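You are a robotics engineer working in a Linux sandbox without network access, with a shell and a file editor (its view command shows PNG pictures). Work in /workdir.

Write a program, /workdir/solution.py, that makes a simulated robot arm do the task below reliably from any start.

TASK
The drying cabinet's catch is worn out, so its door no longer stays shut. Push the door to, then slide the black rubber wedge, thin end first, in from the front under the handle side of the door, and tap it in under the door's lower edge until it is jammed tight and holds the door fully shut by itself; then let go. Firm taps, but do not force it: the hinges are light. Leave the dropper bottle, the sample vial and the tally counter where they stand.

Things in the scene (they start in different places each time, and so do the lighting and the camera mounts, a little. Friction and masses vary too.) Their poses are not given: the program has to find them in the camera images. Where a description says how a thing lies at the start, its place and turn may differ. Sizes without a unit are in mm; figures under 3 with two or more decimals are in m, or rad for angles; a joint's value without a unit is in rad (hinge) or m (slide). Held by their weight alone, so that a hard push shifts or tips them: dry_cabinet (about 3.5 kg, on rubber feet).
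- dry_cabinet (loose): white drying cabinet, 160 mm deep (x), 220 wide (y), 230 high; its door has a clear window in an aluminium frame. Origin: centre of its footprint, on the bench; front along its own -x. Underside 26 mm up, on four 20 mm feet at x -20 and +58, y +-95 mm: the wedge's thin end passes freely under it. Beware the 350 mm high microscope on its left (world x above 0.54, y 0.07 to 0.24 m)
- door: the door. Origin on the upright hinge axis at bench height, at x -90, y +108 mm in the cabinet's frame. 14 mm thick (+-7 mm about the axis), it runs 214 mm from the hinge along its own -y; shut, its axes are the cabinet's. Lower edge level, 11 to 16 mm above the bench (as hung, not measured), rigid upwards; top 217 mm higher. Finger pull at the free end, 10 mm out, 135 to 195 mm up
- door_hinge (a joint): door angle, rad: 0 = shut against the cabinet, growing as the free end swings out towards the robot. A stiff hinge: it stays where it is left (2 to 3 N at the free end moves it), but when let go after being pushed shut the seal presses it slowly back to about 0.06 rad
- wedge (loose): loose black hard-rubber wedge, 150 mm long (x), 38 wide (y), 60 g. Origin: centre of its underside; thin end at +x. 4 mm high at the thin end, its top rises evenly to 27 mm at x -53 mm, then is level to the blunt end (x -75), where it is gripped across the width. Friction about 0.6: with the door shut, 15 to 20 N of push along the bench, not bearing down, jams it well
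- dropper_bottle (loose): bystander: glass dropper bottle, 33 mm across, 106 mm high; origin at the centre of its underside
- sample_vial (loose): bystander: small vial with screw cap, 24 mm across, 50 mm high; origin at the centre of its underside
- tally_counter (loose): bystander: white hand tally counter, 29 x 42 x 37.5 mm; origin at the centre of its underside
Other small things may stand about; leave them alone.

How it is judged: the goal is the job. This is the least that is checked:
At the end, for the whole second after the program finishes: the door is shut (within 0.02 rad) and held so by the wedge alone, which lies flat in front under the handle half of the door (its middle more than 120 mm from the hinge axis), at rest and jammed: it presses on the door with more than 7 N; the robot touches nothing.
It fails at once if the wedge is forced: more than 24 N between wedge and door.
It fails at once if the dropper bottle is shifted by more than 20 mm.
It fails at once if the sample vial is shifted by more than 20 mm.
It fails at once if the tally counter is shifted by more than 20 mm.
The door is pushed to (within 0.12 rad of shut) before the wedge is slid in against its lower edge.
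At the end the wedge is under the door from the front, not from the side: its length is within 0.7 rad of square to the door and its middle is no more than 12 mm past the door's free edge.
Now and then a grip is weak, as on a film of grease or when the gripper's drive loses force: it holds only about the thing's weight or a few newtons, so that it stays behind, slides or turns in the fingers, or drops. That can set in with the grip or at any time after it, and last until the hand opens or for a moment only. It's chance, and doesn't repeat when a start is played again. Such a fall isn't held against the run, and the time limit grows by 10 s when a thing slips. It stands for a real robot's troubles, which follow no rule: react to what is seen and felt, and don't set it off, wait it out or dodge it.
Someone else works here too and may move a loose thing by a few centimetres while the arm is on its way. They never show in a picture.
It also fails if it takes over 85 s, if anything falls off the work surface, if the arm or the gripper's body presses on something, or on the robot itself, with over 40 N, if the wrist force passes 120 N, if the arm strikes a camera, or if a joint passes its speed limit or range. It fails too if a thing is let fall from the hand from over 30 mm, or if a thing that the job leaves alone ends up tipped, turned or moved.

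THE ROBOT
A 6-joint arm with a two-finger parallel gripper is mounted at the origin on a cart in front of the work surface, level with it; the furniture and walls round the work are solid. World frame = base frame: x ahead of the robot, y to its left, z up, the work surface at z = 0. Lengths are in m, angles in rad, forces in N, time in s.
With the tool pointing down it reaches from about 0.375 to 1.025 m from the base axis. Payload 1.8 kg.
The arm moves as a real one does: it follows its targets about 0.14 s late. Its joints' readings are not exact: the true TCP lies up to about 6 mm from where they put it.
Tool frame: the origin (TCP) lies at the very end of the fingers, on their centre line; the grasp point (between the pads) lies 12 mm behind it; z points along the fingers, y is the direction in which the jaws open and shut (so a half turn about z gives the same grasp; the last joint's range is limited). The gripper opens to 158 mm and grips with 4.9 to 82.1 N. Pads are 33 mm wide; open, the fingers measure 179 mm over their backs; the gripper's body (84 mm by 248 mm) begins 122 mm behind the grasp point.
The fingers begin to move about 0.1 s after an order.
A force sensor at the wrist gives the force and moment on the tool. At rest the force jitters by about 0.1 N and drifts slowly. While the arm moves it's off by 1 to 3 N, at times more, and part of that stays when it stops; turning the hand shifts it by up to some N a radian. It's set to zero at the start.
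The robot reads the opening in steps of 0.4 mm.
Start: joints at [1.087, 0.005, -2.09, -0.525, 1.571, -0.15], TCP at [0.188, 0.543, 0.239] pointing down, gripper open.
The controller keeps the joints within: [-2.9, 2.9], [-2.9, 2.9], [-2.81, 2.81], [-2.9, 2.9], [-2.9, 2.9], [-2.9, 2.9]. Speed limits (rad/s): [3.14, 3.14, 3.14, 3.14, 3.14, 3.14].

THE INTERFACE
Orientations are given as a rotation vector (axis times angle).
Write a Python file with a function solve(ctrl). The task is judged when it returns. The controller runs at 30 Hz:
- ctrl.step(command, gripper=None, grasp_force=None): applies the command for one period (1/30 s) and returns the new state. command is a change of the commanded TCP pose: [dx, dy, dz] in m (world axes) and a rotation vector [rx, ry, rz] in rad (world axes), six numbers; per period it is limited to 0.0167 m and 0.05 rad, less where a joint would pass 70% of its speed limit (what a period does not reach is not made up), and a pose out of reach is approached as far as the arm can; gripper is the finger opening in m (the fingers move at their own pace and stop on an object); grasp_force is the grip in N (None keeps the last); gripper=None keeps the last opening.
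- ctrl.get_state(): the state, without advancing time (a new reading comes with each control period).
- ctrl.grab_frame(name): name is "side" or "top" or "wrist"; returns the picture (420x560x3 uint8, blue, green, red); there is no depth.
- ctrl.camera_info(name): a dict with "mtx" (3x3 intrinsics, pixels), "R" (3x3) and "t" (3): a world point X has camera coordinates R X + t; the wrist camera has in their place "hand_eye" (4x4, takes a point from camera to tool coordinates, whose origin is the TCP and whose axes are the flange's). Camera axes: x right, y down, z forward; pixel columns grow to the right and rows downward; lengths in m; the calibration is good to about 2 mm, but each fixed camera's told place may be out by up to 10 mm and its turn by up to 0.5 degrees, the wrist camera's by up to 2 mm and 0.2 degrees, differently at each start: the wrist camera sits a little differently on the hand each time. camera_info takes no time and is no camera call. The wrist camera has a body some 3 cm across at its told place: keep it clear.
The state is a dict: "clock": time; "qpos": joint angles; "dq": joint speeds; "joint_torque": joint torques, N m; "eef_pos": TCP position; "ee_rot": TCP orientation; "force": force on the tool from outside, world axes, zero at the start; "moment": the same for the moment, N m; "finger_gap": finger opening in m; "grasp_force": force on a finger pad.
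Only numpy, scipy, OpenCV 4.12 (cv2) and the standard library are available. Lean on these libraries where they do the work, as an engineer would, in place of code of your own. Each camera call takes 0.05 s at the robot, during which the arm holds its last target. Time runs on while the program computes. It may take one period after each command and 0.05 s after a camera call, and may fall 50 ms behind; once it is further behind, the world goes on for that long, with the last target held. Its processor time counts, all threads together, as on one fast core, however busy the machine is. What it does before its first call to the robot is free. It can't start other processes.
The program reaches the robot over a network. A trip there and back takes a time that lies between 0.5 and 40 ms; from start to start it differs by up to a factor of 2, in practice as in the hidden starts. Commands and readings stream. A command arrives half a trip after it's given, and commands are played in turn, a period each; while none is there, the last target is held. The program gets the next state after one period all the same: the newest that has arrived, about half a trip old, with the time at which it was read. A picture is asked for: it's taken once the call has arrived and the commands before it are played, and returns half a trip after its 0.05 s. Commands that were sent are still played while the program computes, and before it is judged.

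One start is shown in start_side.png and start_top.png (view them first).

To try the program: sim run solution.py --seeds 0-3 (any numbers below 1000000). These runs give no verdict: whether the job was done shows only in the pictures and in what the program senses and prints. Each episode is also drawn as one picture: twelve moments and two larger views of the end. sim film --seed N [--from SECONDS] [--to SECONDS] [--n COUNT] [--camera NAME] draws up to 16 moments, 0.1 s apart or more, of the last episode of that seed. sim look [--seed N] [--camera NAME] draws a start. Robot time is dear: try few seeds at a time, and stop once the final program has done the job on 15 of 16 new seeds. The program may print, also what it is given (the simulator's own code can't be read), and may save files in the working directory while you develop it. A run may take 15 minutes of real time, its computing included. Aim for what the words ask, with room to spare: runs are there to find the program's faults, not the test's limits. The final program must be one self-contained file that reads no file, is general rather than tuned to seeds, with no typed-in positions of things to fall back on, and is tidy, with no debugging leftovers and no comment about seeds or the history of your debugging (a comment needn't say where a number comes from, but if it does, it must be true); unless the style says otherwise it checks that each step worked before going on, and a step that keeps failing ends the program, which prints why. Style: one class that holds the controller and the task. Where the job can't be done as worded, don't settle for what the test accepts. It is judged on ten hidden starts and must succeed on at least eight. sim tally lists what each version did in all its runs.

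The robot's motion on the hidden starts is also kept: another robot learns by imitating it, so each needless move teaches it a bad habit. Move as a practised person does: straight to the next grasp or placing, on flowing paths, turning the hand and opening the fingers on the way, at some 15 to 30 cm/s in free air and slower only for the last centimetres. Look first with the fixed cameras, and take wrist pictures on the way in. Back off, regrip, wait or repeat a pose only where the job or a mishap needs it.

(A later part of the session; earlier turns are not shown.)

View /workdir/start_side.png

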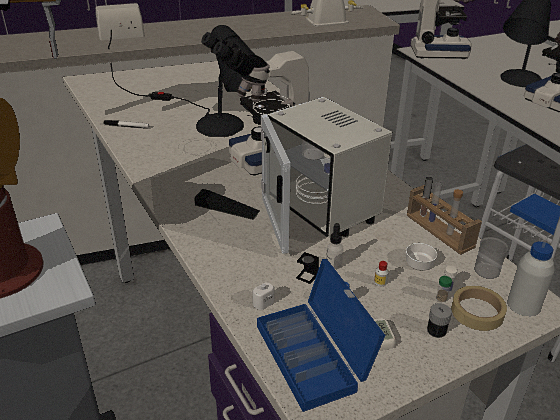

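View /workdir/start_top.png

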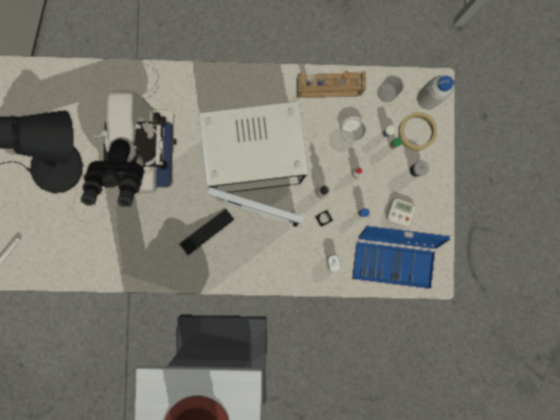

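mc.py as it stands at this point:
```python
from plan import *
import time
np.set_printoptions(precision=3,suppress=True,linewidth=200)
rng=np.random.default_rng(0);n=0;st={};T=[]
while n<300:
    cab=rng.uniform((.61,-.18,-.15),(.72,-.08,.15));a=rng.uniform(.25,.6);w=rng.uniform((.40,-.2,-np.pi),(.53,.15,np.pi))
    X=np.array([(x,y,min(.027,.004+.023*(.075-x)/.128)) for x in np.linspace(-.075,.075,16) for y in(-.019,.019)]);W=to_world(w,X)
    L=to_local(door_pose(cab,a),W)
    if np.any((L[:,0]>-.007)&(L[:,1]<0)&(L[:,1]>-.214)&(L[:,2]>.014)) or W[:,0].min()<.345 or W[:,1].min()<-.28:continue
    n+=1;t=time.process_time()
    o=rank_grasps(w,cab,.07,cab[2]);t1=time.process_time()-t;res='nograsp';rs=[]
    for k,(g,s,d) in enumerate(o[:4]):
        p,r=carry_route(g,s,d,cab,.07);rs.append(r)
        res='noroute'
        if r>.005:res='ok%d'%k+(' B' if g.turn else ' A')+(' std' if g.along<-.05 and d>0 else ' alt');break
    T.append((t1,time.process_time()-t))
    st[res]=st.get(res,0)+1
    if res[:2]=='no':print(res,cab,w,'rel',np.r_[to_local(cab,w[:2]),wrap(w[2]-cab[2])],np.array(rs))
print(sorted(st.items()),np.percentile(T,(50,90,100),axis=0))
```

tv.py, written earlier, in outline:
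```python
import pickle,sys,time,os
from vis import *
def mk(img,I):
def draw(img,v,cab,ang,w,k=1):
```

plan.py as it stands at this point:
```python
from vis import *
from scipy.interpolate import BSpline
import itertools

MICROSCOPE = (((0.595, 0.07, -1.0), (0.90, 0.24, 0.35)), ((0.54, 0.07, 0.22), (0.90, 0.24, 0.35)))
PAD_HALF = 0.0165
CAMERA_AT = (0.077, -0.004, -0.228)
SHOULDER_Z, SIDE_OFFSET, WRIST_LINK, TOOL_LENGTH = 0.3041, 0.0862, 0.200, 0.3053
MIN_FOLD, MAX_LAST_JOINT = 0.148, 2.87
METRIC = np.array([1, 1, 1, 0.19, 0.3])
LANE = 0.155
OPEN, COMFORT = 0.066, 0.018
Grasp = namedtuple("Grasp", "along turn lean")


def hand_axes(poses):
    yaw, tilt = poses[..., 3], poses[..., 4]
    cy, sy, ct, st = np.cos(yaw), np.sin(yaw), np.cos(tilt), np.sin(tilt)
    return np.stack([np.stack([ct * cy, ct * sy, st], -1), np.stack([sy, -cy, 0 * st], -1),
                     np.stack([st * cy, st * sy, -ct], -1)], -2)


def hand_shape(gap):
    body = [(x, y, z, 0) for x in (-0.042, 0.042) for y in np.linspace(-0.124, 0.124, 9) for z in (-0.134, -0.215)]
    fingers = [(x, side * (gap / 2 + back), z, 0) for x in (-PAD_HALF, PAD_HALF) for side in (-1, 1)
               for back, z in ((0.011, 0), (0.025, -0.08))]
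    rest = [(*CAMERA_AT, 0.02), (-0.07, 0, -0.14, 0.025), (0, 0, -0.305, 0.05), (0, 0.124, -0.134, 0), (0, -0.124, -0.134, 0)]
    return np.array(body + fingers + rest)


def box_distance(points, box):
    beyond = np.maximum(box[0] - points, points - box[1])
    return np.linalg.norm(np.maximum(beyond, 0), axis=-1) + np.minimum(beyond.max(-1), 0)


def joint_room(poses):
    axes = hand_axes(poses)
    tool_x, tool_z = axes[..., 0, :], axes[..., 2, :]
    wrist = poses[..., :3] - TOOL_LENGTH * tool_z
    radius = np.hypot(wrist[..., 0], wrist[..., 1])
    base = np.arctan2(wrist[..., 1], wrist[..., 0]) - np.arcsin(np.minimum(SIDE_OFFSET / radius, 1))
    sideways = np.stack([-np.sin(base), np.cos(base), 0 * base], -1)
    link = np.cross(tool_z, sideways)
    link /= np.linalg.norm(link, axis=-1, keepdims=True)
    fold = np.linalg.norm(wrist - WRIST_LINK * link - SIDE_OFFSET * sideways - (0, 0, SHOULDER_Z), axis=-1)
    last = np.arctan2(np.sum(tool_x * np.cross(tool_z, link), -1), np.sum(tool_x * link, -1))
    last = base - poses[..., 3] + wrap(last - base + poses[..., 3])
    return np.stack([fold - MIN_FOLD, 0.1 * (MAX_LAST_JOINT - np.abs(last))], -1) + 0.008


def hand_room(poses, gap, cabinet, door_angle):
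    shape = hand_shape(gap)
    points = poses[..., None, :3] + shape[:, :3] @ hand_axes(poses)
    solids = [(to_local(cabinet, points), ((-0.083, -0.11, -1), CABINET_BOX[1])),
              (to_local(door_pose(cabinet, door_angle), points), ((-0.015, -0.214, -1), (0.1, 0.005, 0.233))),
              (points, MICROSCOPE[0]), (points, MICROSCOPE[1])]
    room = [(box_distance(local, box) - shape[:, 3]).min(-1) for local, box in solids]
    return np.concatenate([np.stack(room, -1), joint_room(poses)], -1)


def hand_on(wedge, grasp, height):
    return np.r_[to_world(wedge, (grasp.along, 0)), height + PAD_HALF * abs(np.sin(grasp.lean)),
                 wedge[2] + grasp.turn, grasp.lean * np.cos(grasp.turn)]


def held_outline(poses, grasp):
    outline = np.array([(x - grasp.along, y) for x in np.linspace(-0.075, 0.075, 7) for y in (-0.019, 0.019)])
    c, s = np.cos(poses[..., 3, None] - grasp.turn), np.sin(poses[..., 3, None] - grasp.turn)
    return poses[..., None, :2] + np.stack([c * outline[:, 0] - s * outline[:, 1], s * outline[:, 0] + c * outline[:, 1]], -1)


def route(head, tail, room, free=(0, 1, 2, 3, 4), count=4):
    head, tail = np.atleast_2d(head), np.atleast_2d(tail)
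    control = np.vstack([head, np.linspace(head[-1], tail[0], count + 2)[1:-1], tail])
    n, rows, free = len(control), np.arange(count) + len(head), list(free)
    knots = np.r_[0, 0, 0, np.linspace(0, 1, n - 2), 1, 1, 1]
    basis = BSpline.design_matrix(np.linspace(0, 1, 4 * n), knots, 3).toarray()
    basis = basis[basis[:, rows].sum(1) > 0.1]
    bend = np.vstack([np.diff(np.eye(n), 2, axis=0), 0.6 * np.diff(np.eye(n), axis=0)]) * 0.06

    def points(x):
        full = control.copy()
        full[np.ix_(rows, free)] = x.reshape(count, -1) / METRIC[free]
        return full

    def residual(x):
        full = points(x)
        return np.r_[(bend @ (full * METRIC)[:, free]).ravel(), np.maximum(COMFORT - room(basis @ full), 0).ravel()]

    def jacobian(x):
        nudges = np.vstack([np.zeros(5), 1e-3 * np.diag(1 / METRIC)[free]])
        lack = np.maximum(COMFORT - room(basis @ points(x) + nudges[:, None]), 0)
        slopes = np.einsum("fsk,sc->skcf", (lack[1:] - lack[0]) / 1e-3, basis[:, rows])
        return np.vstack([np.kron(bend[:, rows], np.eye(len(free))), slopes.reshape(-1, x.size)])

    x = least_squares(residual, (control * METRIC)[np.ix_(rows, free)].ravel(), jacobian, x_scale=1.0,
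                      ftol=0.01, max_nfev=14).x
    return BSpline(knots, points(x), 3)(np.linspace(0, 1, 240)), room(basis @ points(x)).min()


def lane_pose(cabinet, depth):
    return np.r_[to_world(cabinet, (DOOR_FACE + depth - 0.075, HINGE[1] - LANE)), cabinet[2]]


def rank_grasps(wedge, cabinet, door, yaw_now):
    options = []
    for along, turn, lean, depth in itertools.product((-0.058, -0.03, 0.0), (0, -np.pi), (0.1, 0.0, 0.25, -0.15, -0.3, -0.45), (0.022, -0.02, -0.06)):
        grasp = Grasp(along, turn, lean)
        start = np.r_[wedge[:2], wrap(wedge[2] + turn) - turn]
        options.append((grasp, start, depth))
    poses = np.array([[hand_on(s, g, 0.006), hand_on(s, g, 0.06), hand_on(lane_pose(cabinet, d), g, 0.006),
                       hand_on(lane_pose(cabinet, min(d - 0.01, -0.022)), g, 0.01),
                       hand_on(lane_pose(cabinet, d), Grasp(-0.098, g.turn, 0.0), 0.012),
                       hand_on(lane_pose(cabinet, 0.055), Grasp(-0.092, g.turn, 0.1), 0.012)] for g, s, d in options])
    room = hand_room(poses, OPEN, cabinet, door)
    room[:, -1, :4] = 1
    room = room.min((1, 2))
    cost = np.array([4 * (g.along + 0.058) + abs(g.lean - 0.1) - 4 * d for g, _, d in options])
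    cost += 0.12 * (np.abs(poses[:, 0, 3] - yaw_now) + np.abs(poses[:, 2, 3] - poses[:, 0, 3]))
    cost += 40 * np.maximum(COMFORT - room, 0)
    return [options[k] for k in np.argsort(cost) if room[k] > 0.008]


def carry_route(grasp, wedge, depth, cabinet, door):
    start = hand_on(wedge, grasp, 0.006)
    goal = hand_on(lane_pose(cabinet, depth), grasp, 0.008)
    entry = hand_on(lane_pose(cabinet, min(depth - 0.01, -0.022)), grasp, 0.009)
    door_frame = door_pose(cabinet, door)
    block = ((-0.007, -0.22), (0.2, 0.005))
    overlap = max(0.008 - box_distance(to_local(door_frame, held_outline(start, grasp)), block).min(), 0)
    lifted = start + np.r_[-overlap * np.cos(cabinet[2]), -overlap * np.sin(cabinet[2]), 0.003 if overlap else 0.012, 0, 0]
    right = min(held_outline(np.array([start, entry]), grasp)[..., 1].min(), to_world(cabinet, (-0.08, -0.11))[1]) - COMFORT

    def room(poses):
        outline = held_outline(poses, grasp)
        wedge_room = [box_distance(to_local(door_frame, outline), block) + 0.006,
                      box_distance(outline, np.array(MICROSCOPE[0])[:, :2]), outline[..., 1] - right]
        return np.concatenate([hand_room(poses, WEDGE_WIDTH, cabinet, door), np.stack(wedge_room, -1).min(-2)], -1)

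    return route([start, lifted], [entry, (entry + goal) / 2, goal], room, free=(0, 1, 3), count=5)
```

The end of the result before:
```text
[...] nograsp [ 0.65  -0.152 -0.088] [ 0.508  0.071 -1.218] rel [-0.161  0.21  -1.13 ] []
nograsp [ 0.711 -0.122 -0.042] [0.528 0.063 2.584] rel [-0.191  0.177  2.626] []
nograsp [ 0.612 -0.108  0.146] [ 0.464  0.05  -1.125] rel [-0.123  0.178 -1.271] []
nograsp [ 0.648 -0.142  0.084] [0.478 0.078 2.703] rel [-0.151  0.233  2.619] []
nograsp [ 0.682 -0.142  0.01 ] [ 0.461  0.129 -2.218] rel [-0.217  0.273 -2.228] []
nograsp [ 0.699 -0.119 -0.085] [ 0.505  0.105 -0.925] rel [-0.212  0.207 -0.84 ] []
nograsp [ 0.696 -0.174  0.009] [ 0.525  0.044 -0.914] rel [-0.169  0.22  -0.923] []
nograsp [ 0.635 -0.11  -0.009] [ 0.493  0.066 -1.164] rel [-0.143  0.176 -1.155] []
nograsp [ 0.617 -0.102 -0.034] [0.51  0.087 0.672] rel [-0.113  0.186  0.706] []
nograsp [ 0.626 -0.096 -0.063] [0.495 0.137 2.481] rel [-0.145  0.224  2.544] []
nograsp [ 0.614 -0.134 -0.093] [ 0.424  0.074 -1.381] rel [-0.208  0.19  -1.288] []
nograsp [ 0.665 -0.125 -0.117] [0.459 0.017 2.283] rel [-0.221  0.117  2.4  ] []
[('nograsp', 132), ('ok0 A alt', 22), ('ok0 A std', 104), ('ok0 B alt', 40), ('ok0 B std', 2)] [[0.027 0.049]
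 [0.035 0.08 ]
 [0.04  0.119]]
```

```bash
cd /workdir; python3 - <<'E'
s=open('plan.py').read()
a=s.index('def box_distance');b=s.index('def joint_room')
s=s[:a]+'''def box_distance(points, box):
    beyond = [np.maximum(low - points[..., k], points[..., k] - high) for k, (low, high) in enumerate(zip(*box))]
    return np.sqrt(sum(np.maximum(b, 0) ** 2 for b in beyond)) + np.minimum(np.maximum.reduce(beyond), 0)


'''+s[b:]
s+='''

GRASPS = [Grasp(*g) for g in itertools.product((-0.058, -0.03, 0.0), (0, -np.pi), (0.1, 0.0, 0.25, -0.15, -0.3, -0.45))]
def pick_room(wedge, cabinet, door):
    poses = np.array([[hand_on(np.r_[wedge[:2], wrap(wedge[2] + g.turn) - g.turn], g, z) for z in (0.006,)] for g in GRASPS])
    return hand_room(poses, OPEN, cabinet, door).min((1, 2))

def plan_swing(wedge, cabinet, door):
    pivot = to_world(wedge, (0.075, 0))
    angles = np.arange(0, 1.9, 0.2)
    options = []
    for sense in (1, -1):
        yaws = wedge[2] + sense * angles
        wedges = np.c_[pivot - 0.075 * np.c_[np.cos(yaws), np.sin(yaws)], yaws]
        ease = np.array([np.max(np.minimum(pick_room(w, cabinet, door), 0.03) - [0.01 * abs(g.lean - 0.1) + 0.1 * (g.along + 0.058) for g in GRASPS]) for w in wedges])
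        for along, yaw, tilt in itertools.product((-0.058, -0.03), (0, -0.5, 0.5), (0.1, 0.25, 0.45)):
            across = yaw + cabinet[2] - yaws
            reach = 0.019 + (PAD_HALF + 0.01 * tilt) * np.abs(np.sin(across)) + 0.011 * np.abs(np.cos(across))
            reach[0] += 0.009
            poses = np.array([np.r_[to_world(w, (along, sense * r)), 0.007 + PAD_HALF * np.sin(tilt), cabinet[2] + yaw, tilt] for w, r in zip(wedges, reach)])
            poses[:, 4] *= np.linspace(1, 0.0, len(poses)) 
            room = np.minimum.accumulate(hand_room(poses, 0, cabinet, door).min(-1))
            for k in range(1, len(angles)):
                if room[k] > 0.004 and ease[k] > ease[0]:
                    options.append((ease[k] + min(room[k], 0.012) - 0.008 * angles[k] - 0.1 * (along + 0.058), wedges[k], sense*angles[k], along, yaw, tilt, room[k]))
    return max(options, key=lambda o: o[0]) if options else None
'''
open('plan.py','w').write(s)
E
cat > mc.py <<'E'
from plan import *
import time,pickle
np.set_printoptions(precision=3,suppress=True,linewidth=200)
def gen():
  rng=np.random.default_rng(0);n=0
  while n<250:
    cab=rng.uniform((.61,-.18,-.15),(.72,-.08,.15));a=rng.uniform(.25,.6);w=rng.uniform((.40,-.2,-np.pi),(.53,.15,np.pi))
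    X=np.array([(x,y,min(.027,.004+.023*(.075-x)/.128)) for x in np.linspace(-.075,.075,16) for y in(-.019,.019)]);W=to_world(w,X)
    L=to_local(door_pose(cab,a),W)
    if np.any((L[:,0]>-.007)&(L[:,1]<0)&(L[:,1]>-.214)&(L[:,2]>.014)) or W[:,0].min()<.345 or W[:,1].min()<-.28:continue
    n+=1;yield '',cab,w
real=[(s,r[0],r[2]) for s,r in pickle.load(open('d/res.pkl','rb')).items() if s not in(0,8,18,27,35,38,41,44,46,47)]
for G in (real,gen()):
  st={};T=[]
  for nm,cab,w in G:
    t=time.process_time();pre='';w0=w
    for it in range(3):
      o=rank_grasps(w,cab,.07,cab[2]);res='nograsp';rs=[]
      for k,(g,s,d) in enumerate(o[:3]):
        p,r=carry_route(g,s,d,cab,.07);rs.append(r)
        res='noroute'
        if r>.005:res='ok'+(' B' if g.turn else ' A')+(' std' if g.along<-.05 and d>0 else ' alt');break
      if res[:2]=='ok':break
      sw=plan_swing(w,cab,.07)
      if sw is None:break
      w=sw[1];pre+='swing '
    st[pre+res]=st.get(pre+res,0)+1
    if res[:2]=='no' or nm!='':print(nm,pre,res,cab,w0,'rel',np.r_[to_local(cab,w0[:2]),wrap(w0[2]-cab[2])],np.array(rs),np.array(sw[2:]) if pre and sw else '',np.r_[g,d] if o else '')
  print(sorted(st.items()))
E
python3 mc.py
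```

```text
1  ok A std [ 0.634 -0.145  0.135] [ 0.468 -0.067 -0.414] rel [-0.154  0.1   -0.549] [0.01]  [-0.058  0.     0.1    0.022]
2 swing  ok A std [ 0.709 -0.159 -0.125] [ 0.53  -0.143 -1.397] rel [-0.18  -0.006 -1.272] [0.015] [ 0.4   -0.058  0.     0.45   0.02 ] [-0.058  0.     0.1    0.022]
3  ok A std [ 0.712 -0.09   0.028] [ 0.44  -0.007 -0.915] rel [-0.27   0.09  -0.943] [0.015]  [-0.058  0.     0.1    0.022]
4  ok A std [ 0.705 -0.11  -0.134] [ 0.425 -0.095 -1.177] rel [-0.28  -0.023 -1.043] [0.015]  [-0.058  0.     0.1    0.022]
5  ok A std [ 0.69  -0.123 -0.071] [ 0.439 -0.142 -1.356] rel [-0.25  -0.036 -1.285] [0.015]  [-0.058  0.     0.1    0.022]
6  ok A std [ 0.689 -0.108 -0.03 ] [ 0.517 -0.032 -0.537] rel [-0.175  0.071 -0.507] [0.012]  [-0.058  0.     0.25   0.022]
7  ok A std [ 0.675 -0.133 -0.079] [ 0.506 -0.043  0.543] rel [-0.176  0.077  0.621] [0.011]  [-0.058  0.     0.25   0.022]
9 swing  ok A std [ 0.658 -0.15   0.08 ] [0.444 0.087 2.079] rel [-0.195  0.253  1.999] [0.014] [-0.6   -0.058  0.     0.45   0.014] [-0.058  0.     0.1    0.022]
10  ok A std [ 0.705 -0.126 -0.088] [ 0.496 -0.02   0.826] rel [-0.218  0.087  0.913] [0.014]  [-0.058  0.     0.1    0.022]
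11 swing  ok A std [ 0.669 -0.135  0.039] [0.469 0.051 1.686] rel [-0.192  0.193  1.647] [0.014] [-0.6   -0.058  0.     0.25   0.018] [-0.058  0.     0.1    0.022]
12 swing  ok A std [ 0.655 -0.154 -0.139] [ 0.428 -0.128  2.456] rel [-0.228 -0.006  2.595] [0.013] [-1.    -0.058  0.     0.45   0.026] [-0.058  0.     0.1    0.022]
13  ok A std [ 0.683 -0.182 -0.07 ] [ 0.41  -0.207  1.413] rel [-0.27  -0.044  1.483] [0.015]  [-0.058  0.     0.1    0.022]
14  ok A alt [ 0.653 -0.128  0.122] [ 0.412  0.066 -0.602] rel [-0.215  0.222 -0.724] [0.023]  [-0.058  0.     0.    -0.02 ]
15  ok A std [ 0.708 -0.1   -0.145] [ 0.451 -0.04  -0.566] rel [-0.263  0.022 -0.42 ] [0.015]  [-0.058  0.     0.1    0.022]
16 swing  ok A std [ 0.628 -0.134 -0.056] [0.447 0.081 3.061] rel [-0.193  0.205  3.117] [0.011] [ 1.6  -0.03  0.    0.45  0.02] [-0.058  0.     0.1    0.022]
17 swing  ok A std [ 0.647 -0.148 -0.029] [0.481 0.089 1.449] rel [-0.173  0.233  1.478] [0.013] [-0.6   -0.058  0.     0.25   0.014] [-0.058  0.     0.1    0.022]
19 swing  ok A std [ 0.686 -0.182 -0.123] [0.517 0.008 2.328] rel [-0.191  0.168  2.451] [0.015] [-1.    -0.03   0.     0.45   0.006] [-0.058  0.     0.1    0.022]
20  ok B alt [ 0.664 -0.129  0.086] [0.441 0.133 2.785] rel [-0.199  0.281  2.699] [0.018]  [-0.058 -3.142 -0.3   -0.06 ]
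21 swing swing  nograsp [ 0.6   -0.134 -0.162] [ 0.418 -0.112  0.022] rel [-0.184 -0.008  0.184] []  
22 swing swing  nograsp [ 0.681 -0.123  0.026] [0.515 0.141 1.913] rel [-0.16   0.269  1.887] []  
23  ok B alt [ 0.638 -0.134  0.029] [0.441 0.082 2.699] rel [-0.191  0.222  2.67 ] [0.017]  [-0.058 -3.142 -0.3   -0.06 ]
24  ok B alt [ 0.669 -0.145 -0.011] [ 0.446 -0.103  2.446] rel [-0.224  0.039  2.457] [0.018]  [-0.03  -3.142 -0.3   -0.06 ]
25 swing  ok A alt [ 0.618 -0.126 -0.065] [0.477 0.079 2.691] rel [-0.154  0.195  2.756] [0.015] [-1.6   -0.03   0.     0.45   0.015] [-0.03  0.    0.   -0.02]
26  ok A alt [ 0.65  -0.134  0.125] [ 0.42   0.028 -1.416] rel [-0.209  0.19  -1.54 ] [0.017]  [-0.03  0.    0.1  -0.02]
28  ok A alt [ 0.715 -0.072 -0.129] [ 0.483 -0.016 -2.571] rel [-0.238  0.026 -2.442] [0.014]  [ 0.    0.    0.   -0.06]
29  ok A std [ 0.679 -0.099 -0.085] [ 0.418  0.008 -1.435] rel [-0.27   0.084 -1.35 ] [0.014]  [-0.058  0.     0.1    0.022]
30  ok A std [ 0.714 -0.097 -0.003] [ 0.483 -0.107  0.389] rel [-0.231 -0.01   0.392] [0.015]  [-0.058  0.     0.1    0.022]
31  ok A std [ 0.695 -0.155 -0.022] [ 0.407 -0.108  0.911] rel [-0.29   0.041  0.932] [0.015]  [-0.058  0.     0.1    0.022]
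32 swing  ok A std [ 0.627 -0.135 -0.066] [ 0.447  0.104 -1.063] rel [-0.196  0.227 -0.997] [0.011] [ 0.2   -0.058  0.     0.25   0.039] [-0.058  0.     0.1    0.022]
33  ok B alt [ 0.646 -0.159  0.122] [ 0.416 -0.03  -2.661] rel [-0.212  0.156 -2.783] [0.018]  [ 0.    -3.142  0.    -0.06 ]
34 swing  ok A std [ 0.699 -0.095  0.063] [ 0.498  0.005 -2.4  ] rel [-0.194  0.112 -2.463] [0.015] [ 1.2   -0.03   0.     0.45   0.012] [-0.058  0.     0.1    0.022]
36  ok A alt [ 0.641 -0.15  -0.035] [0.417 0.051 0.507] rel [-0.231  0.193  0.542] [0.018]  [-0.058  0.     0.    -0.02 ]
37  ok A std [ 0.688 -0.112  0.03 ] [ 0.528 -0.099 -0.213] rel [-0.159  0.018 -0.244] [0.013]  [-0.058  0.     0.1    0.022]
39  ok A std [ 0.675 -0.174  0.086] [ 0.452 -0.027 -0.556] rel [-0.21   0.165 -0.643] [0.014]  [-0.058  0.     0.1    0.022]
40 swing  ok A std [ 0.67  -0.1   -0.097] [ 0.502 -0.031 -1.632] rel [-0.173  0.052 -1.535] [0.013] [ 0.8   -0.058  0.     0.45   0.006] [-0.058  0.     0.1    0.022]
42  ok B alt [ 0.677 -0.078  0.015] [ 0.406 -0.049 -2.832] rel [-0.27   0.032 -2.846] [0.018]  [-0.03  -3.142  0.1   -0.02 ]
43  ok B alt [ 0.656 -0.162  0.112] [ 0.421 -0.101  2.367] rel [-0.227  0.088  2.255] [0.018]  [ 0.    -3.142  0.    -0.06 ]
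45  nograsp [ 0.596 -0.136  0.094] [0.489 0.058 2.587] rel [-0.088  0.203  2.493] []  
48  ok B alt [ 0.683 -0.097 -0.026] [ 0.41  -0.141  2.051] rel [-0.272 -0.051  2.077] [0.017]  [ 0.    -3.142  0.1   -0.06 ]
49 swing swing  ok A std [ 0.626 -0.154 -0.006] [0.464 0.154 2.306] rel [-0.164  0.306  2.313] [0.012] [-1.2   -0.03   0.     0.45   0.022] [-0.058  0.     0.1    0.022]
50  ok A std [ 0.65  -0.158 -0.106] [ 0.477  0.046 -0.283] rel [-0.194  0.184 -0.177] [0.013]  [-0.058  0.     0.1    0.022]
51 swing  ok A std [ 0.705 -0.132 -0.116] [0.484 0.012 2.438] rel [-0.236  0.118  2.554] [0.015] [-0.8   -0.058  0.     0.45   0.021] [-0.058  0.     0.1    0.022]
52 swing  ok A std [ 0.686 -0.137 -0.151] [ 0.443 -0.158 -2.166] rel [-0.238 -0.057 -2.015] [0.014] [ 0.6   -0.058  0.     0.25   0.02 ] [-0.058  0.     0.1    0.022]
53  nograsp [ 0.675 -0.126  0.104] [ 0.511  0.098 -1.8  ] rel [-0.14   0.24  -1.905] []  
54  ok A std [ 0.651 -0.16   0.011] [ 0.447 -0.134 -0.401] rel [-0.204  0.029 -0.412] [0.014]  [-0.058  0.     0.1    0.022]
55  ok A std [ 0.694 -0.16  -0.05 ] [ 0.504  0.054 -0.612] rel [-0.2    0.205 -0.562] [0.014]  [-0.058  0.     0.25   0.022]
56 swing  ok A std [ 0.682 -0.09   0.078] [0.462 0.028 1.553] rel [-0.21   0.135  1.475] [0.014] [-0.4   -0.058  0.     0.25   0.026] [-0.058  0.     0.1    0.022]
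57  ok B alt [ 0.65  -0.191 -0.059] [ 0.444  0.017 -3.048] rel [-0.218  0.195 -2.989] [0.018]  [-0.03  -3.142  0.    -0.06 ]
[('nograsp', 2), ('ok A alt', 4), ('ok A std', 17), ('ok B alt', 8), ('swing ok A alt', 1), ('swing ok A std', 13), ('swing swing nograsp', 2), ('swing swing ok A std', 1)]
  nograsp [ 0.708 -0.098 -0.006] [ 0.504  0.123 -1.469] rel [-0.205  0.22  -1.463] []  
  nograsp [ 0.669 -0.136  0.129] [ 0.495  0.015 -2.963] rel [-0.153  0.172 -3.093] []  
 swing swing swing  nograsp [ 0.699 -0.113  0.138] [ 0.497  0.101 -1.589] rel [-0.171  0.24  -1.726] [] [-0.2   -0.03   0.     0.45   0.016] 
 swing swing swing  nograsp [ 0.629 -0.141 -0.131] [ 0.411 -0.062  2.347] rel [-0.227  0.05   2.478] [] [-1.6   -0.058  0.     0.45   0.024] 
 swing  nograsp [ 0.661 -0.129  0.087] [ 0.475 -0.131  1.936] rel [-0.185  0.014  1.849] []  
  nograsp [ 0.67  -0.169 -0.028] [ 0.497  0.098 -2.269] rel [-0.18   0.262 -2.241] []  
 swing  nograsp [ 0.657 -0.121 -0.113] [0.489 0.088 2.493] rel [-0.19   0.189  2.606] []  
  nograsp [ 0.639 -0.097 -0.098] [0.525 0.051 3.019] rel [-0.128  0.136  3.117] []  
  nograsp [ 0.672 -0.086 -0.034] [ 0.514  0.113 -2.838] rel [-0.165  0.194 -2.805] []  
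 swing  nograsp [ 0.718 -0.137  0.103] [ 0.514  0.13  -1.496] rel [-0.176  0.286 -1.599] []  
 swing swing  nograsp [ 0.642 -0.14   0.141] [ 0.502 -0.034 -2.326] rel [-0.124  0.125 -2.467] []  
  nograsp [ 0.678 -0.153 -0.034] [ 0.499  0.099 -2.307] rel [-0.187  0.246 -2.273] []  
  nograsp [ 0.711 -0.151  0.094] [ 0.519  0.071 -1.905] rel [-0.171  0.239 -1.999] []  
  nograsp [ 0.707 -0.122 -0.023] [ 0.507  0.025 -1.808] rel [-0.203  0.143 -1.786] []  
 swing swing  nograsp [ 0.624 -0.167  0.123] [ 0.507  0.113 -1.72 ] rel [-0.082  0.293 -1.842] []  
  nograsp [ 0.71  -0.179  0.031] [ 0.513  0.136 -2.927] rel [-0.186  0.321 -2.958] []  
 swing swing  nograsp [ 0.614 -0.082 -0.127] [ 0.428 -0.152  1.85 ] rel [-0.176 -0.094  1.977] []  
 swing  nograsp [ 0.613 -0.159 -0.016] [ 0.416 -0.039  1.762] rel [-0.199  0.117  1.778] []  
  nograsp [ 0.706 -0.093 -0.007] [0.497 0.077 2.923] rel [-0.211  0.168  2.929] []  
  nograsp [ 0.614 -0.169 -0.006] [0.52  0.097 2.956] rel [-0.095  0.265  2.962] []  
 swing  nograsp [ 0.656 -0.103  0.149] [0.492 0.116 2.479] rel [-0.129  0.241  2.329] []  
  nograsp [ 0.694 -0.165  0.111] [0.524 0.111 2.811] rel [-0.138  0.294  2.7  ] []  
 swing  noroute [ 0.627 -0.08   0.067] [ 0.519  0.049 -1.049] rel [-0.099  0.137 -1.115] [-0.001 -0.001 -0.001]  [-0.058  0.     0.1   -0.02 ]
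 swing  nograsp [ 0.645 -0.089  0.03 ] [0.472 0.016 1.956] rel [-0.17   0.11   1.926] []  
  nograsp [ 0.666 -0.178 -0.083] [ 0.516 -0.039  1.68 ] rel [-0.161  0.125  1.764] []  
  nograsp [ 0.702 -0.158  0.099] [ 0.527  0.064 -2.418] rel [-0.153  0.238 -2.517] []  
 swing  nograsp [ 0.679 -0.123 -0.043] [ 0.494 -0.137 -2.153] rel [-0.184 -0.022 -2.11 ] []  
  nograsp [ 0.649 -0.164 -0.01 ] [ 0.492 -0.074 -1.969] rel [-0.158  0.089 -1.959] []  
 swing  nograsp [ 0.618 -0.086 -0.032] [ 0.423 -0.018 -1.756] rel [-0.198  0.062 -1.724] []  
 swing swing swing  nograsp [ 0.616 -0.114 -0.121] [0.452 0.032 2.011] rel [-0.18   0.125  2.132] [] [-1.8   -0.03   0.     0.45   0.007] 
  nograsp [ 0.681 -0.113 -0.136] [0.489 0.116 2.802] rel [-0.221  0.201  2.938] []  
 swing  nograsp [ 0.671 -0.109  0.043] [ 0.522 -0.04   1.283] rel [-0.145  0.076  1.24 ] []  
 swing  nograsp [ 0.676 -0.164  0.148] [ 0.487 -0.106 -1.939] rel [-0.178  0.085 -2.087] []  
  nograsp [ 0.664 -0.134 -0.009] [ 0.493  0.085 -2.29 ] rel [-0.174  0.218 -2.281] []  
 swing swing  nograsp [ 0.671 -0.106 -0.09 ] [ 0.51   0.003 -2.319] rel [-0.17   0.093 -2.229] []  
 swing swing  nograsp [ 0.685 -0.126  0.099] [0.488 0.132 1.934] rel [-0.171  0.277  1.835] []  
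  nograsp [ 0.615 -0.094 -0.036] [ 0.441  0.033 -0.848] rel [-0.178  0.12  -0.813] []  
 swing  nograsp [ 0.62  -0.107 -0.112] [ 0.467  0.026 -3.05 ] rel [-0.167  0.115 -2.939] []  
 swing  nograsp [ 0.625 -0.098 -0.133] [ 0.411 -0.139  1.575] rel [-0.207 -0.069  1.707] []  
[('nograsp', 18), ('ok A alt', 18), ('ok A std', 83), ('ok B alt', 33), ('ok B std', 2), ('swing nograsp', 12), ('swing noroute', 1), ('swing ok A alt', 2), ('swing ok A std', 70), ('swing ok B alt', 2), ('swing swing nograsp', 5), ('swing swing ok A std', 1), ('swing swing swing nograsp', 3)]
```

```bash
cd /workdir; python3 - <<'E'
s=open('plan.py').read()
a=s.index('    fold = np.linalg');b=s.index('def hand_room')
s=s[:a]+'''    outward = np.cross(sideways, (0, 0, 1))
    pitch_joint = wrist - WRIST_LINK * link
    out, up = np.sum(pitch_joint * outward, -1), pitch_joint[..., 2] - SHOULDER_Z
    span = np.hypot(out, up)
    forearm = np.arctan2(out, up) + np.arccos(np.clip((span**2 + FOREARM**2 - UPPER_ARM**2) / (2 * span * FOREARM), -1, 1))
    fourth = np.arctan2(np.sum(link * outward, -1), link[..., 2]) - forearm
    last = np.arctan2(np.sum(tool_x * np.cross(tool_z, link), -1), np.sum(tool_x * link, -1))
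    last = base - poses[..., 3] + wrap(last - base + poses[..., 3])
    fold = np.hypot(out, np.maximum(up, 0))
    return np.stack([fold - MIN_FOLD, 0.1 * (MAX_LAST_JOINT - np.maximum(np.abs(fourth), np.abs(last)))], -1) + 0.008


'''+s[b:]
s=s.replace("MIN_FOLD, MAX","UPPER_ARM, FOREARM = 0.4517, 0.423\nMIN_FOLD, MAX")
s=s[:s.index('def rank_grasps')]+s[s.index('def carry_route'):s.index('GRASPS = ')]+'''
def deliveries(cabinet, door):
    options = [(Grasp(along, turn, lean), depth) for along, turn, lean, depth in itertools.product(
        (-0.058, -0.03, 0.0), (0, -np.pi), (0.1, 0.0, 0.25, 0.45, -0.15, -0.3, -0.45), (0.022, -0.02, -0.06))]
    poses = np.array([[hand_on(lane_pose(cabinet, d), g, 0.006),
                       hand_on(lane_pose(cabinet, min(d - 0.01, -0.022)), g, 0.01),
                       hand_on(lane_pose(cabinet, d), Grasp(-0.098, g.turn, 0.0), 0.012),
                       hand_on(lane_pose(cabinet, 0.055), Grasp(-0.092, g.turn, 0.1), 0.012)] for g, d in options])
    room = hand_room(poses, OPEN, cabinet, door)
    room[:, -1, :4] = 1
    room = room.min((1, 2))
    best = {}
    for (g, d), r in zip(options, room):
        cost = 4 * (g.along + 0.058) + abs(g.lean - 0.1) + 4 * (0.022 - d) + 40 * max(COMFORT - r, 0)
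        if r > 0.008 and cost < best.get(g, (np.inf,))[0]:
            best[g] = (cost, d)
    return [(g, d, c) for g, (c, d) in best.items()]

def grasp_costs(wedge, D, cabinet, door, yaw_now):
    poses = np.array([hand_on(np.r_[wedge[:2], wrap(wedge[2] + g.turn) - g.turn], g, 0.006) for g, _, _ in D])
    room = hand_room(np.stack([poses, poses + (0, 0, 0.05, 0, 0)]), OPEN, cabinet, door).min((0, 2))
    turns = np.array([g.turn for g, _, _ in D])
    cost = np.array([c for _, _, c in D]) + 0.12 * (np.abs(poses[:, 3] - yaw_now) + np.abs(cabinet[2] + turns - poses[:, 3]))
    return cost + 40 * np.maximum(COMFORT - room, 0), room

def rank_grasps(wedge, cabinet, door, yaw_now):
    D = deliveries(cabinet, door)
    cost, room = grasp_costs(wedge, D, cabinet, door, yaw_now)
    return [(D[k][0], np.r_[wedge[:2], wrap(wedge[2] + D[k][0].turn) - D[k][0].turn], D[k][1]) for k in np.argsort(cost) if room[k] > 0.008]

def plan_swing(wedge, cabinet, door):
    D = deliveries(cabinet, door)
    angles = np.arange(0, 2.1, 0.2)
    options = []
    for sense, (pv, alongs) in itertools.product((1, -1), ((0.075, (-0.058, -0.03)), (-0.075, (0.025,)))):
        pivot = to_world(wedge, (pv, 0))
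        yaws = wedge[2] + sense * angles
        wedges = np.c_[pivot - pv * np.c_[np.cos(yaws), np.sin(yaws)], yaws]
        ease = []
        for w in wedges:
            cost, room = grasp_costs(w, D, cabinet, door, cabinet[2])
            ease.append(np.min(cost + 60 * np.maximum(0.028 - room, 0)))
        for along, yaw, cap in itertools.product(alongs, (0, -0.5, 0.5), (0.25, 0.6)):
            across = yaw + cabinet[2] - yaws
            reach = 0.019 + (PAD_HALF + 0.01 * cap) * np.abs(np.sin(across)) + 0.011 * np.abs(np.cos(across))
            reach[0] += 0.009
            xy = np.array([to_world(w, (along, np.sign(pv) * sense * r)) for w, r in zip(wedges, reach)])
            tilt = np.clip((np.hypot(*xy.T) - 0.375) / 0.25, 0, cap)
            poses = np.c_[xy, 0.006 + PAD_HALF * np.sin(tilt), np.full(len(xy), cabinet[2] + yaw), tilt]
            room = np.minimum.accumulate(hand_room(poses, 0, cabinet, door).min(-1))
            wroom = np.array([box_distance(to_local(door_pose(cabinet, door), to_world(w, WEDGE[[0,5,1,6], :2])), ((-0.007, -0.22), (0.2, 0.005))).min() for w in wedges])
            wroom = np.minimum.accumulate(wroom) - min(wroom[0] - 0.004, 0)
            for k in range(1, len(angles)):
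                if room[k] > 0.004 and wroom[k] > 0 and ease[k] < ease[0]:
                    options.append((ease[k] + 60 * max(0.012 - room[k], 0) + 0.3 * angles[k] + 4 * (along + 0.058) + .3 * cap + .2 * abs(yaw), wedges[k], sense*angles[k], along, yaw, cap, room[k]))
    return min(options, key=lambda o: o[0]) if options else None
'''
open('plan.py','w').write(s)
E
python3 mc.py | grep -E 'swing|no'
```

```text
2 swing  ok A std [ 0.709 -0.159 -0.125] [ 0.53  -0.143 -1.397] rel [-0.18  -0.006 -1.272] [0.014] [ 0.6   -0.058  0.     0.6    0.023] [-0.058  0.     0.1    0.022]
9 swing  ok A std [ 0.658 -0.15   0.08 ] [0.444 0.087 2.079] rel [-0.195  0.253  1.999] [0.014] [-0.6   -0.058  0.     0.6    0.017] [-0.058  0.     0.1    0.022]
11 swing  ok A std [ 0.669 -0.135  0.039] [0.469 0.051 1.686] rel [-0.192  0.193  1.647] [0.014] [-0.6   -0.058  0.     0.25   0.017] [-0.058  0.     0.1    0.022]
12 swing  ok A std [ 0.655 -0.154 -0.139] [ 0.428 -0.128  2.456] rel [-0.228 -0.006  2.595] [0.013] [-1.    -0.058  0.     0.6    0.022] [-0.058  0.     0.1    0.022]
16 swing  ok A std [ 0.628 -0.134 -0.056] [0.447 0.081 3.061] rel [-0.193  0.205  3.117] [0.011] [ 1.6   -0.058  0.     0.6    0.029] [-0.058  0.     0.1    0.022]
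17 swing  ok A std [ 0.647 -0.148 -0.029] [0.481 0.089 1.449] rel [-0.173  0.233  1.478] [0.013] [-0.6   -0.058  0.     0.25   0.014] [-0.058  0.     0.1    0.022]
19 swing  ok A std [ 0.686 -0.182 -0.123] [0.517 0.008 2.328] rel [-0.191  0.168  2.451] [0.015] [-1.    -0.058  0.     0.6    0.018] [-0.058  0.     0.1    0.022]
Traceback (most recent call last):
  File "/workdir/mc.py", line 18, in <module>
    o=rank_grasps(w,cab,.07,cab[2]);res='nograsp';rs=[]
  File "/workdir/plan.py", line 158, in rank_grasps
    cost, room = grasp_costs(wedge, D, cabinet, door, yaw_now)
                 ~~~~~~~~~~~^^^^^^^^^^^^^^^^^^^^^^^^^^^^^^^^^^
  File "/workdir/plan.py", line 151, in grasp_costs
    room = hand_room(np.stack([poses, poses + (0, 0, 0.05, 0, 0)]), OPEN, cabinet, door).min((0, 2))
                                      ~~~~~~^~~~~~~~~~~~~~~~~~~~
ValueError: operands could not be broadcast together with shapes (0,) (5,)
```

```bash
cd /workdir; python3 - <<'E'
s=open('plan.py').read()
s=s.replace("(0.022, -0.02, -0.06))]","(0.022, 0.005, -0.025, -0.06))]")
s=s.replace("hand_on(lane_pose(cabinet, d), Grasp(-0.098, g.turn, 0.0), 0.012)","behind(lane_pose(cabinet, d), g.turn, 0.006)")
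s=s.replace("hand_on(lane_pose(cabinet, 0.055), Grasp(-0.092, g.turn, 0.1), 0.012)","behind(lane_pose(cabinet, 0.055), g.turn, 0)")
s+='''
def behind(wedge, turn, gap):
    along = -0.075 - PAD_HALF - gap
    lean = np.clip((np.hypot(*to_world(wedge, (along, 0))) - 0.372) / 0.28, -0.15, 0.12)
    return hand_on(wedge, Grasp(along, turn, lean), 0.010)
'''
open('plan.py','w').write(s)
E
python3 mc.py | grep -E 'swing|no'
```

```text
2 swing  ok A std [ 0.709 -0.159 -0.125] [ 0.53  -0.143 -1.397] rel [-0.18  -0.006 -1.272] [0.014] [ 0.6   -0.058  0.     0.6    0.023] [-0.058  0.     0.1    0.022]
9 swing  ok A std [ 0.658 -0.15   0.08 ] [0.444 0.087 2.079] rel [-0.195  0.253  1.999] [0.014] [-0.6   -0.058  0.     0.6    0.017] [-0.058  0.     0.1    0.022]
11 swing  ok A std [ 0.669 -0.135  0.039] [0.469 0.051 1.686] rel [-0.192  0.193  1.647] [0.014] [-0.6   -0.058  0.     0.25   0.017] [-0.058  0.     0.1    0.022]
17 swing  ok A std [ 0.647 -0.148 -0.029] [0.481 0.089 1.449] rel [-0.173  0.233  1.478] [0.013] [-0.6   -0.058  0.     0.25   0.014] [-0.058  0.     0.1    0.022]
19 swing  ok A std [ 0.686 -0.182 -0.123] [0.517 0.008 2.328] rel [-0.191  0.168  2.451] [0.015] [-1.    -0.058  0.     0.6    0.018] [-0.058  0.     0.1    0.022]
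22 swing  ok A std [ 0.681 -0.123  0.026] [0.515 0.141 1.913] rel [-0.16   0.269  1.887] [0.014] [-1.    -0.03   0.     0.6    0.007] [-0.058  0.     0.1    0.022]
25 swing  ok A std [ 0.618 -0.126 -0.065] [0.477 0.079 2.691] rel [-0.154  0.195  2.756] [0.01] [-1.4   -0.058  0.     0.6    0.012] [-0.058  0.     0.1    0.022]
32 swing  ok A std [ 0.627 -0.135 -0.066] [ 0.447  0.104 -1.063] rel [-0.196  0.227 -0.997] [0.01] [ 0.2   -0.058  0.     0.25   0.039] [-0.058  0.     0.1    0.022]
34 swing  ok A std [ 0.699 -0.095  0.063] [ 0.498  0.005 -2.4  ] rel [-0.194  0.112 -2.463] [0.015] [ 1.2   -0.03   0.     0.6    0.018] [-0.058  0.     0.1    0.022]
40 swing  ok A std [ 0.67  -0.1   -0.097] [ 0.502 -0.031 -1.632] rel [-0.173  0.052 -1.535] [0.013] [ 0.8   -0.058  0.     0.6    0.005] [-0.058  0.     0.1    0.022]
45 swing swing  ok A std [ 0.596 -0.136  0.094] [0.489 0.058 2.587] rel [-0.088  0.203  2.493] [0.007] [ 1.6   -0.058  0.     0.6    0.014] [-0.058  0.     0.1    0.022]
49 swing  ok A std [ 0.626 -0.154 -0.006] [0.464 0.154 2.306] rel [-0.164  0.306  2.313] [0.012] [-1.    -0.058  0.     0.6    0.019] [-0.058  0.     0.1    0.022]
51 swing  ok A std [ 0.705 -0.132 -0.116] [0.484 0.012 2.438] rel [-0.236  0.118  2.554] [0.015] [-1.    -0.058  0.     0.6    0.018] [-0.058  0.     0.1    0.022]
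52 swing  ok A std [ 0.686 -0.137 -0.151] [ 0.443 -0.158 -2.166] rel [-0.238 -0.057 -2.015] [0.015] [ 0.6   -0.058  0.     0.25   0.019] [-0.058  0.     0.1    0.022]
53 swing  ok A std [ 0.675 -0.126  0.104] [ 0.511  0.098 -1.8  ] rel [-0.14   0.24  -1.905] [0.014] [ 1.    -0.03   0.     0.6    0.011] [-0.058  0.     0.1    0.022]
56 swing  ok A std [ 0.682 -0.09   0.078] [0.462 0.028 1.553] rel [-0.21   0.135  1.475] [0.014] [-0.4   -0.058  0.     0.25   0.025] [-0.058  0.     0.1    0.022]
[('ok A alt', 3), ('ok A std', 19), ('ok B alt', 10), ('swing ok A std', 15), ('swing swing ok A std', 1)]
 swing  nograsp [ 0.639 -0.097 -0.098] [0.525 0.051 3.019] rel [-0.128  0.136  3.117] []  
 swing  nograsp [ 0.642 -0.14   0.141] [ 0.502 -0.034 -2.326] rel [-0.124  0.125 -2.467] []  
 swing swing  noroute [ 0.627 -0.08   0.067] [ 0.519  0.049 -1.049] rel [-0.099  0.137 -1.115] [0.004 0.002 0.004]  [-0.058 -3.142  0.1    0.005]
 swing  nograsp [ 0.671 -0.109  0.043] [ 0.522 -0.04   1.283] rel [-0.145  0.076  1.24 ] []  
[('ok A alt', 23), ('ok A std', 88), ('ok B alt', 39), ('ok B std', 1), ('swing nograsp', 3), ('swing ok A alt', 5), ('swing ok A std', 79), ('swing ok B alt', 8), ('swing ok B std', 1), ('swing swing noroute', 1), ('swing swing ok A std', 2)]
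```

```bash
cd /workdir; cat > t3.py <<'E'
from tv import *
from scipy.ndimage import minimum_filter1d
def fit_front(view, cabinet):
    cell=0.0005
    xs, ys = np.arange(-0.115, -0.02, cell), np.arange(-0.07, 0.035, 0.003)
    shade = np.log(sample(view.grey, project(view, plane_grid(cabinet, xs, ys, CABINET_TOP))) + 10)
    white = minimum_filter1d(shade, 41, axis=1)
    rise = white[:, 26:-21] - shade[:, :-47]
    peak = rise.mean(0).argmax()
    step = (shade[:,4:]-shade[:,:-4])[:, max(peak - 5, 0):peak + 8]
    grey=np.exp(shade);step = (grey[:,4:]-grey[:,:-4])[:, max(peak - 5, 0):peak + 8]
    edge = xs[max(peak - 5, 0) + 2 + step.argmax(1)]
    slope, offset = np.polyfit(ys, edge, 1)
    cab = np.r_[to_world(cabinet, (offset + 0.08, 0)), cabinet[2] - slope]
    ys=np.arange(-.145,-.075,cell)
    seal = np.log(sample(view.grey, project(view, plane_grid(cab, [-0.0815,-.082], ys, CABINET_TOP))).mean(1) + 10)
    fall=np.convolve(seal,np.r_[-np.ones(12),np.ones(12)]/12,'valid')
    print('  rise %.2f off %.4f slope %.3f sd %.4f end %.4f %.2f'%(rise.mean(0).max(),offset+.08,slope,np.std(edge-slope*np.arange(-0.07, 0.035, 0.003)),ys[fall.argmax()+12],fall.max()))
    return cab
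def door_angle(view,cab):
    A=np.arange(-.02,.4,.003)
    bar = plane_grid((0, 0, 0), (-0.0085, -0.0055, 0.0055, 0.0085), np.linspace(-0.19, -0.08, 24), CABINET_TOP)
    v=np.log(sample(view.grey,project(view,np.array([to_world(door_pose(cab,a),bar) for a in A])))+10)
    e=(v[...,1:3]-v[...,::3]);e=np.clip(e,-.1,(.15,.6)).mean(1).sum(1)
    k=np.nonzero(e>e.max()-.03)[0];print('  door',A[k],e.max())
d=pickle.load(open('d/exp2.pkl','rb'));F=d['fr']
c,_=find_cabinet(mk(*F[0][1:3]),np.array([.68,-.12,0]),.16,np.arange(-.32,.33,.08))
for i in(2,3,4,6,16):
    v=mk(*F[i][1:3]);print(i,F[i][3]['eef_pos']);cab=fit_front(v,c);print('  ',cab,to_local(cab,F[i][3]['eef_pos']).round(4)*1e3);door_angle(v,cab)
    if i==4:
        c3,q=find_cabinet(v,cab,.02,[0]);print('  vents',to_local(cab,c3[:2])*1e3,q)
print(c)
E
python3 t3.py
```

```text
2 [ 0.529 -0.109  0.205]
  rise 1.53 off -0.0037 slope 0.011 sd 0.0002 end -0.0995 1.43
   [ 0.708 -0.09   0.017] [-179.7  -16.6  205.2]
  door [0.01  0.013 0.016 0.019] 0.5289435704549152
3 [ 0.572 -0.133  0.205]
  rise 1.58 off -0.0025 slope 0.004 sd 0.0002 end -0.0970 1.42
   [ 0.709 -0.09   0.023] [-138.6  -39.8  204.9]
  door [0.01  0.013] 0.7207500656445818
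4 [ 0.601 -0.139  0.205]
  rise 1.66 off -0.0021 slope 0.006 sd 0.0001 end -0.0970 1.46
   [ 0.71  -0.09   0.021] [-110.   -47.6  205.1]
  door [-0.005 -0.002  0.001  0.004  0.007] 0.7195621728897093
  vents [-0.784  8.247] 0.6819658106776357
6 [ 0.564 -0.139  0.205]
  rise 1.57 off -0.0067 slope 0.008 sd 0.0002 end -0.0975 1.47
   [ 0.705 -0.09   0.02 ] [-141.8  -46.1  205.3]
  door [0.037 0.04  0.043 0.046] 0.7479065457979835
16 [ 0.511 -0.144  0.19 ]
  rise 1.52 off -0.0048 slope 0.009 sd 0.0002 end -0.0970 1.43
   [ 0.707 -0.09   0.019] [-197.2  -50.8  189.8]
  door [-0.005 -0.002  0.001  0.004  0.007] 0.7499999999999997
[ 0.712 -0.089  0.028]
```

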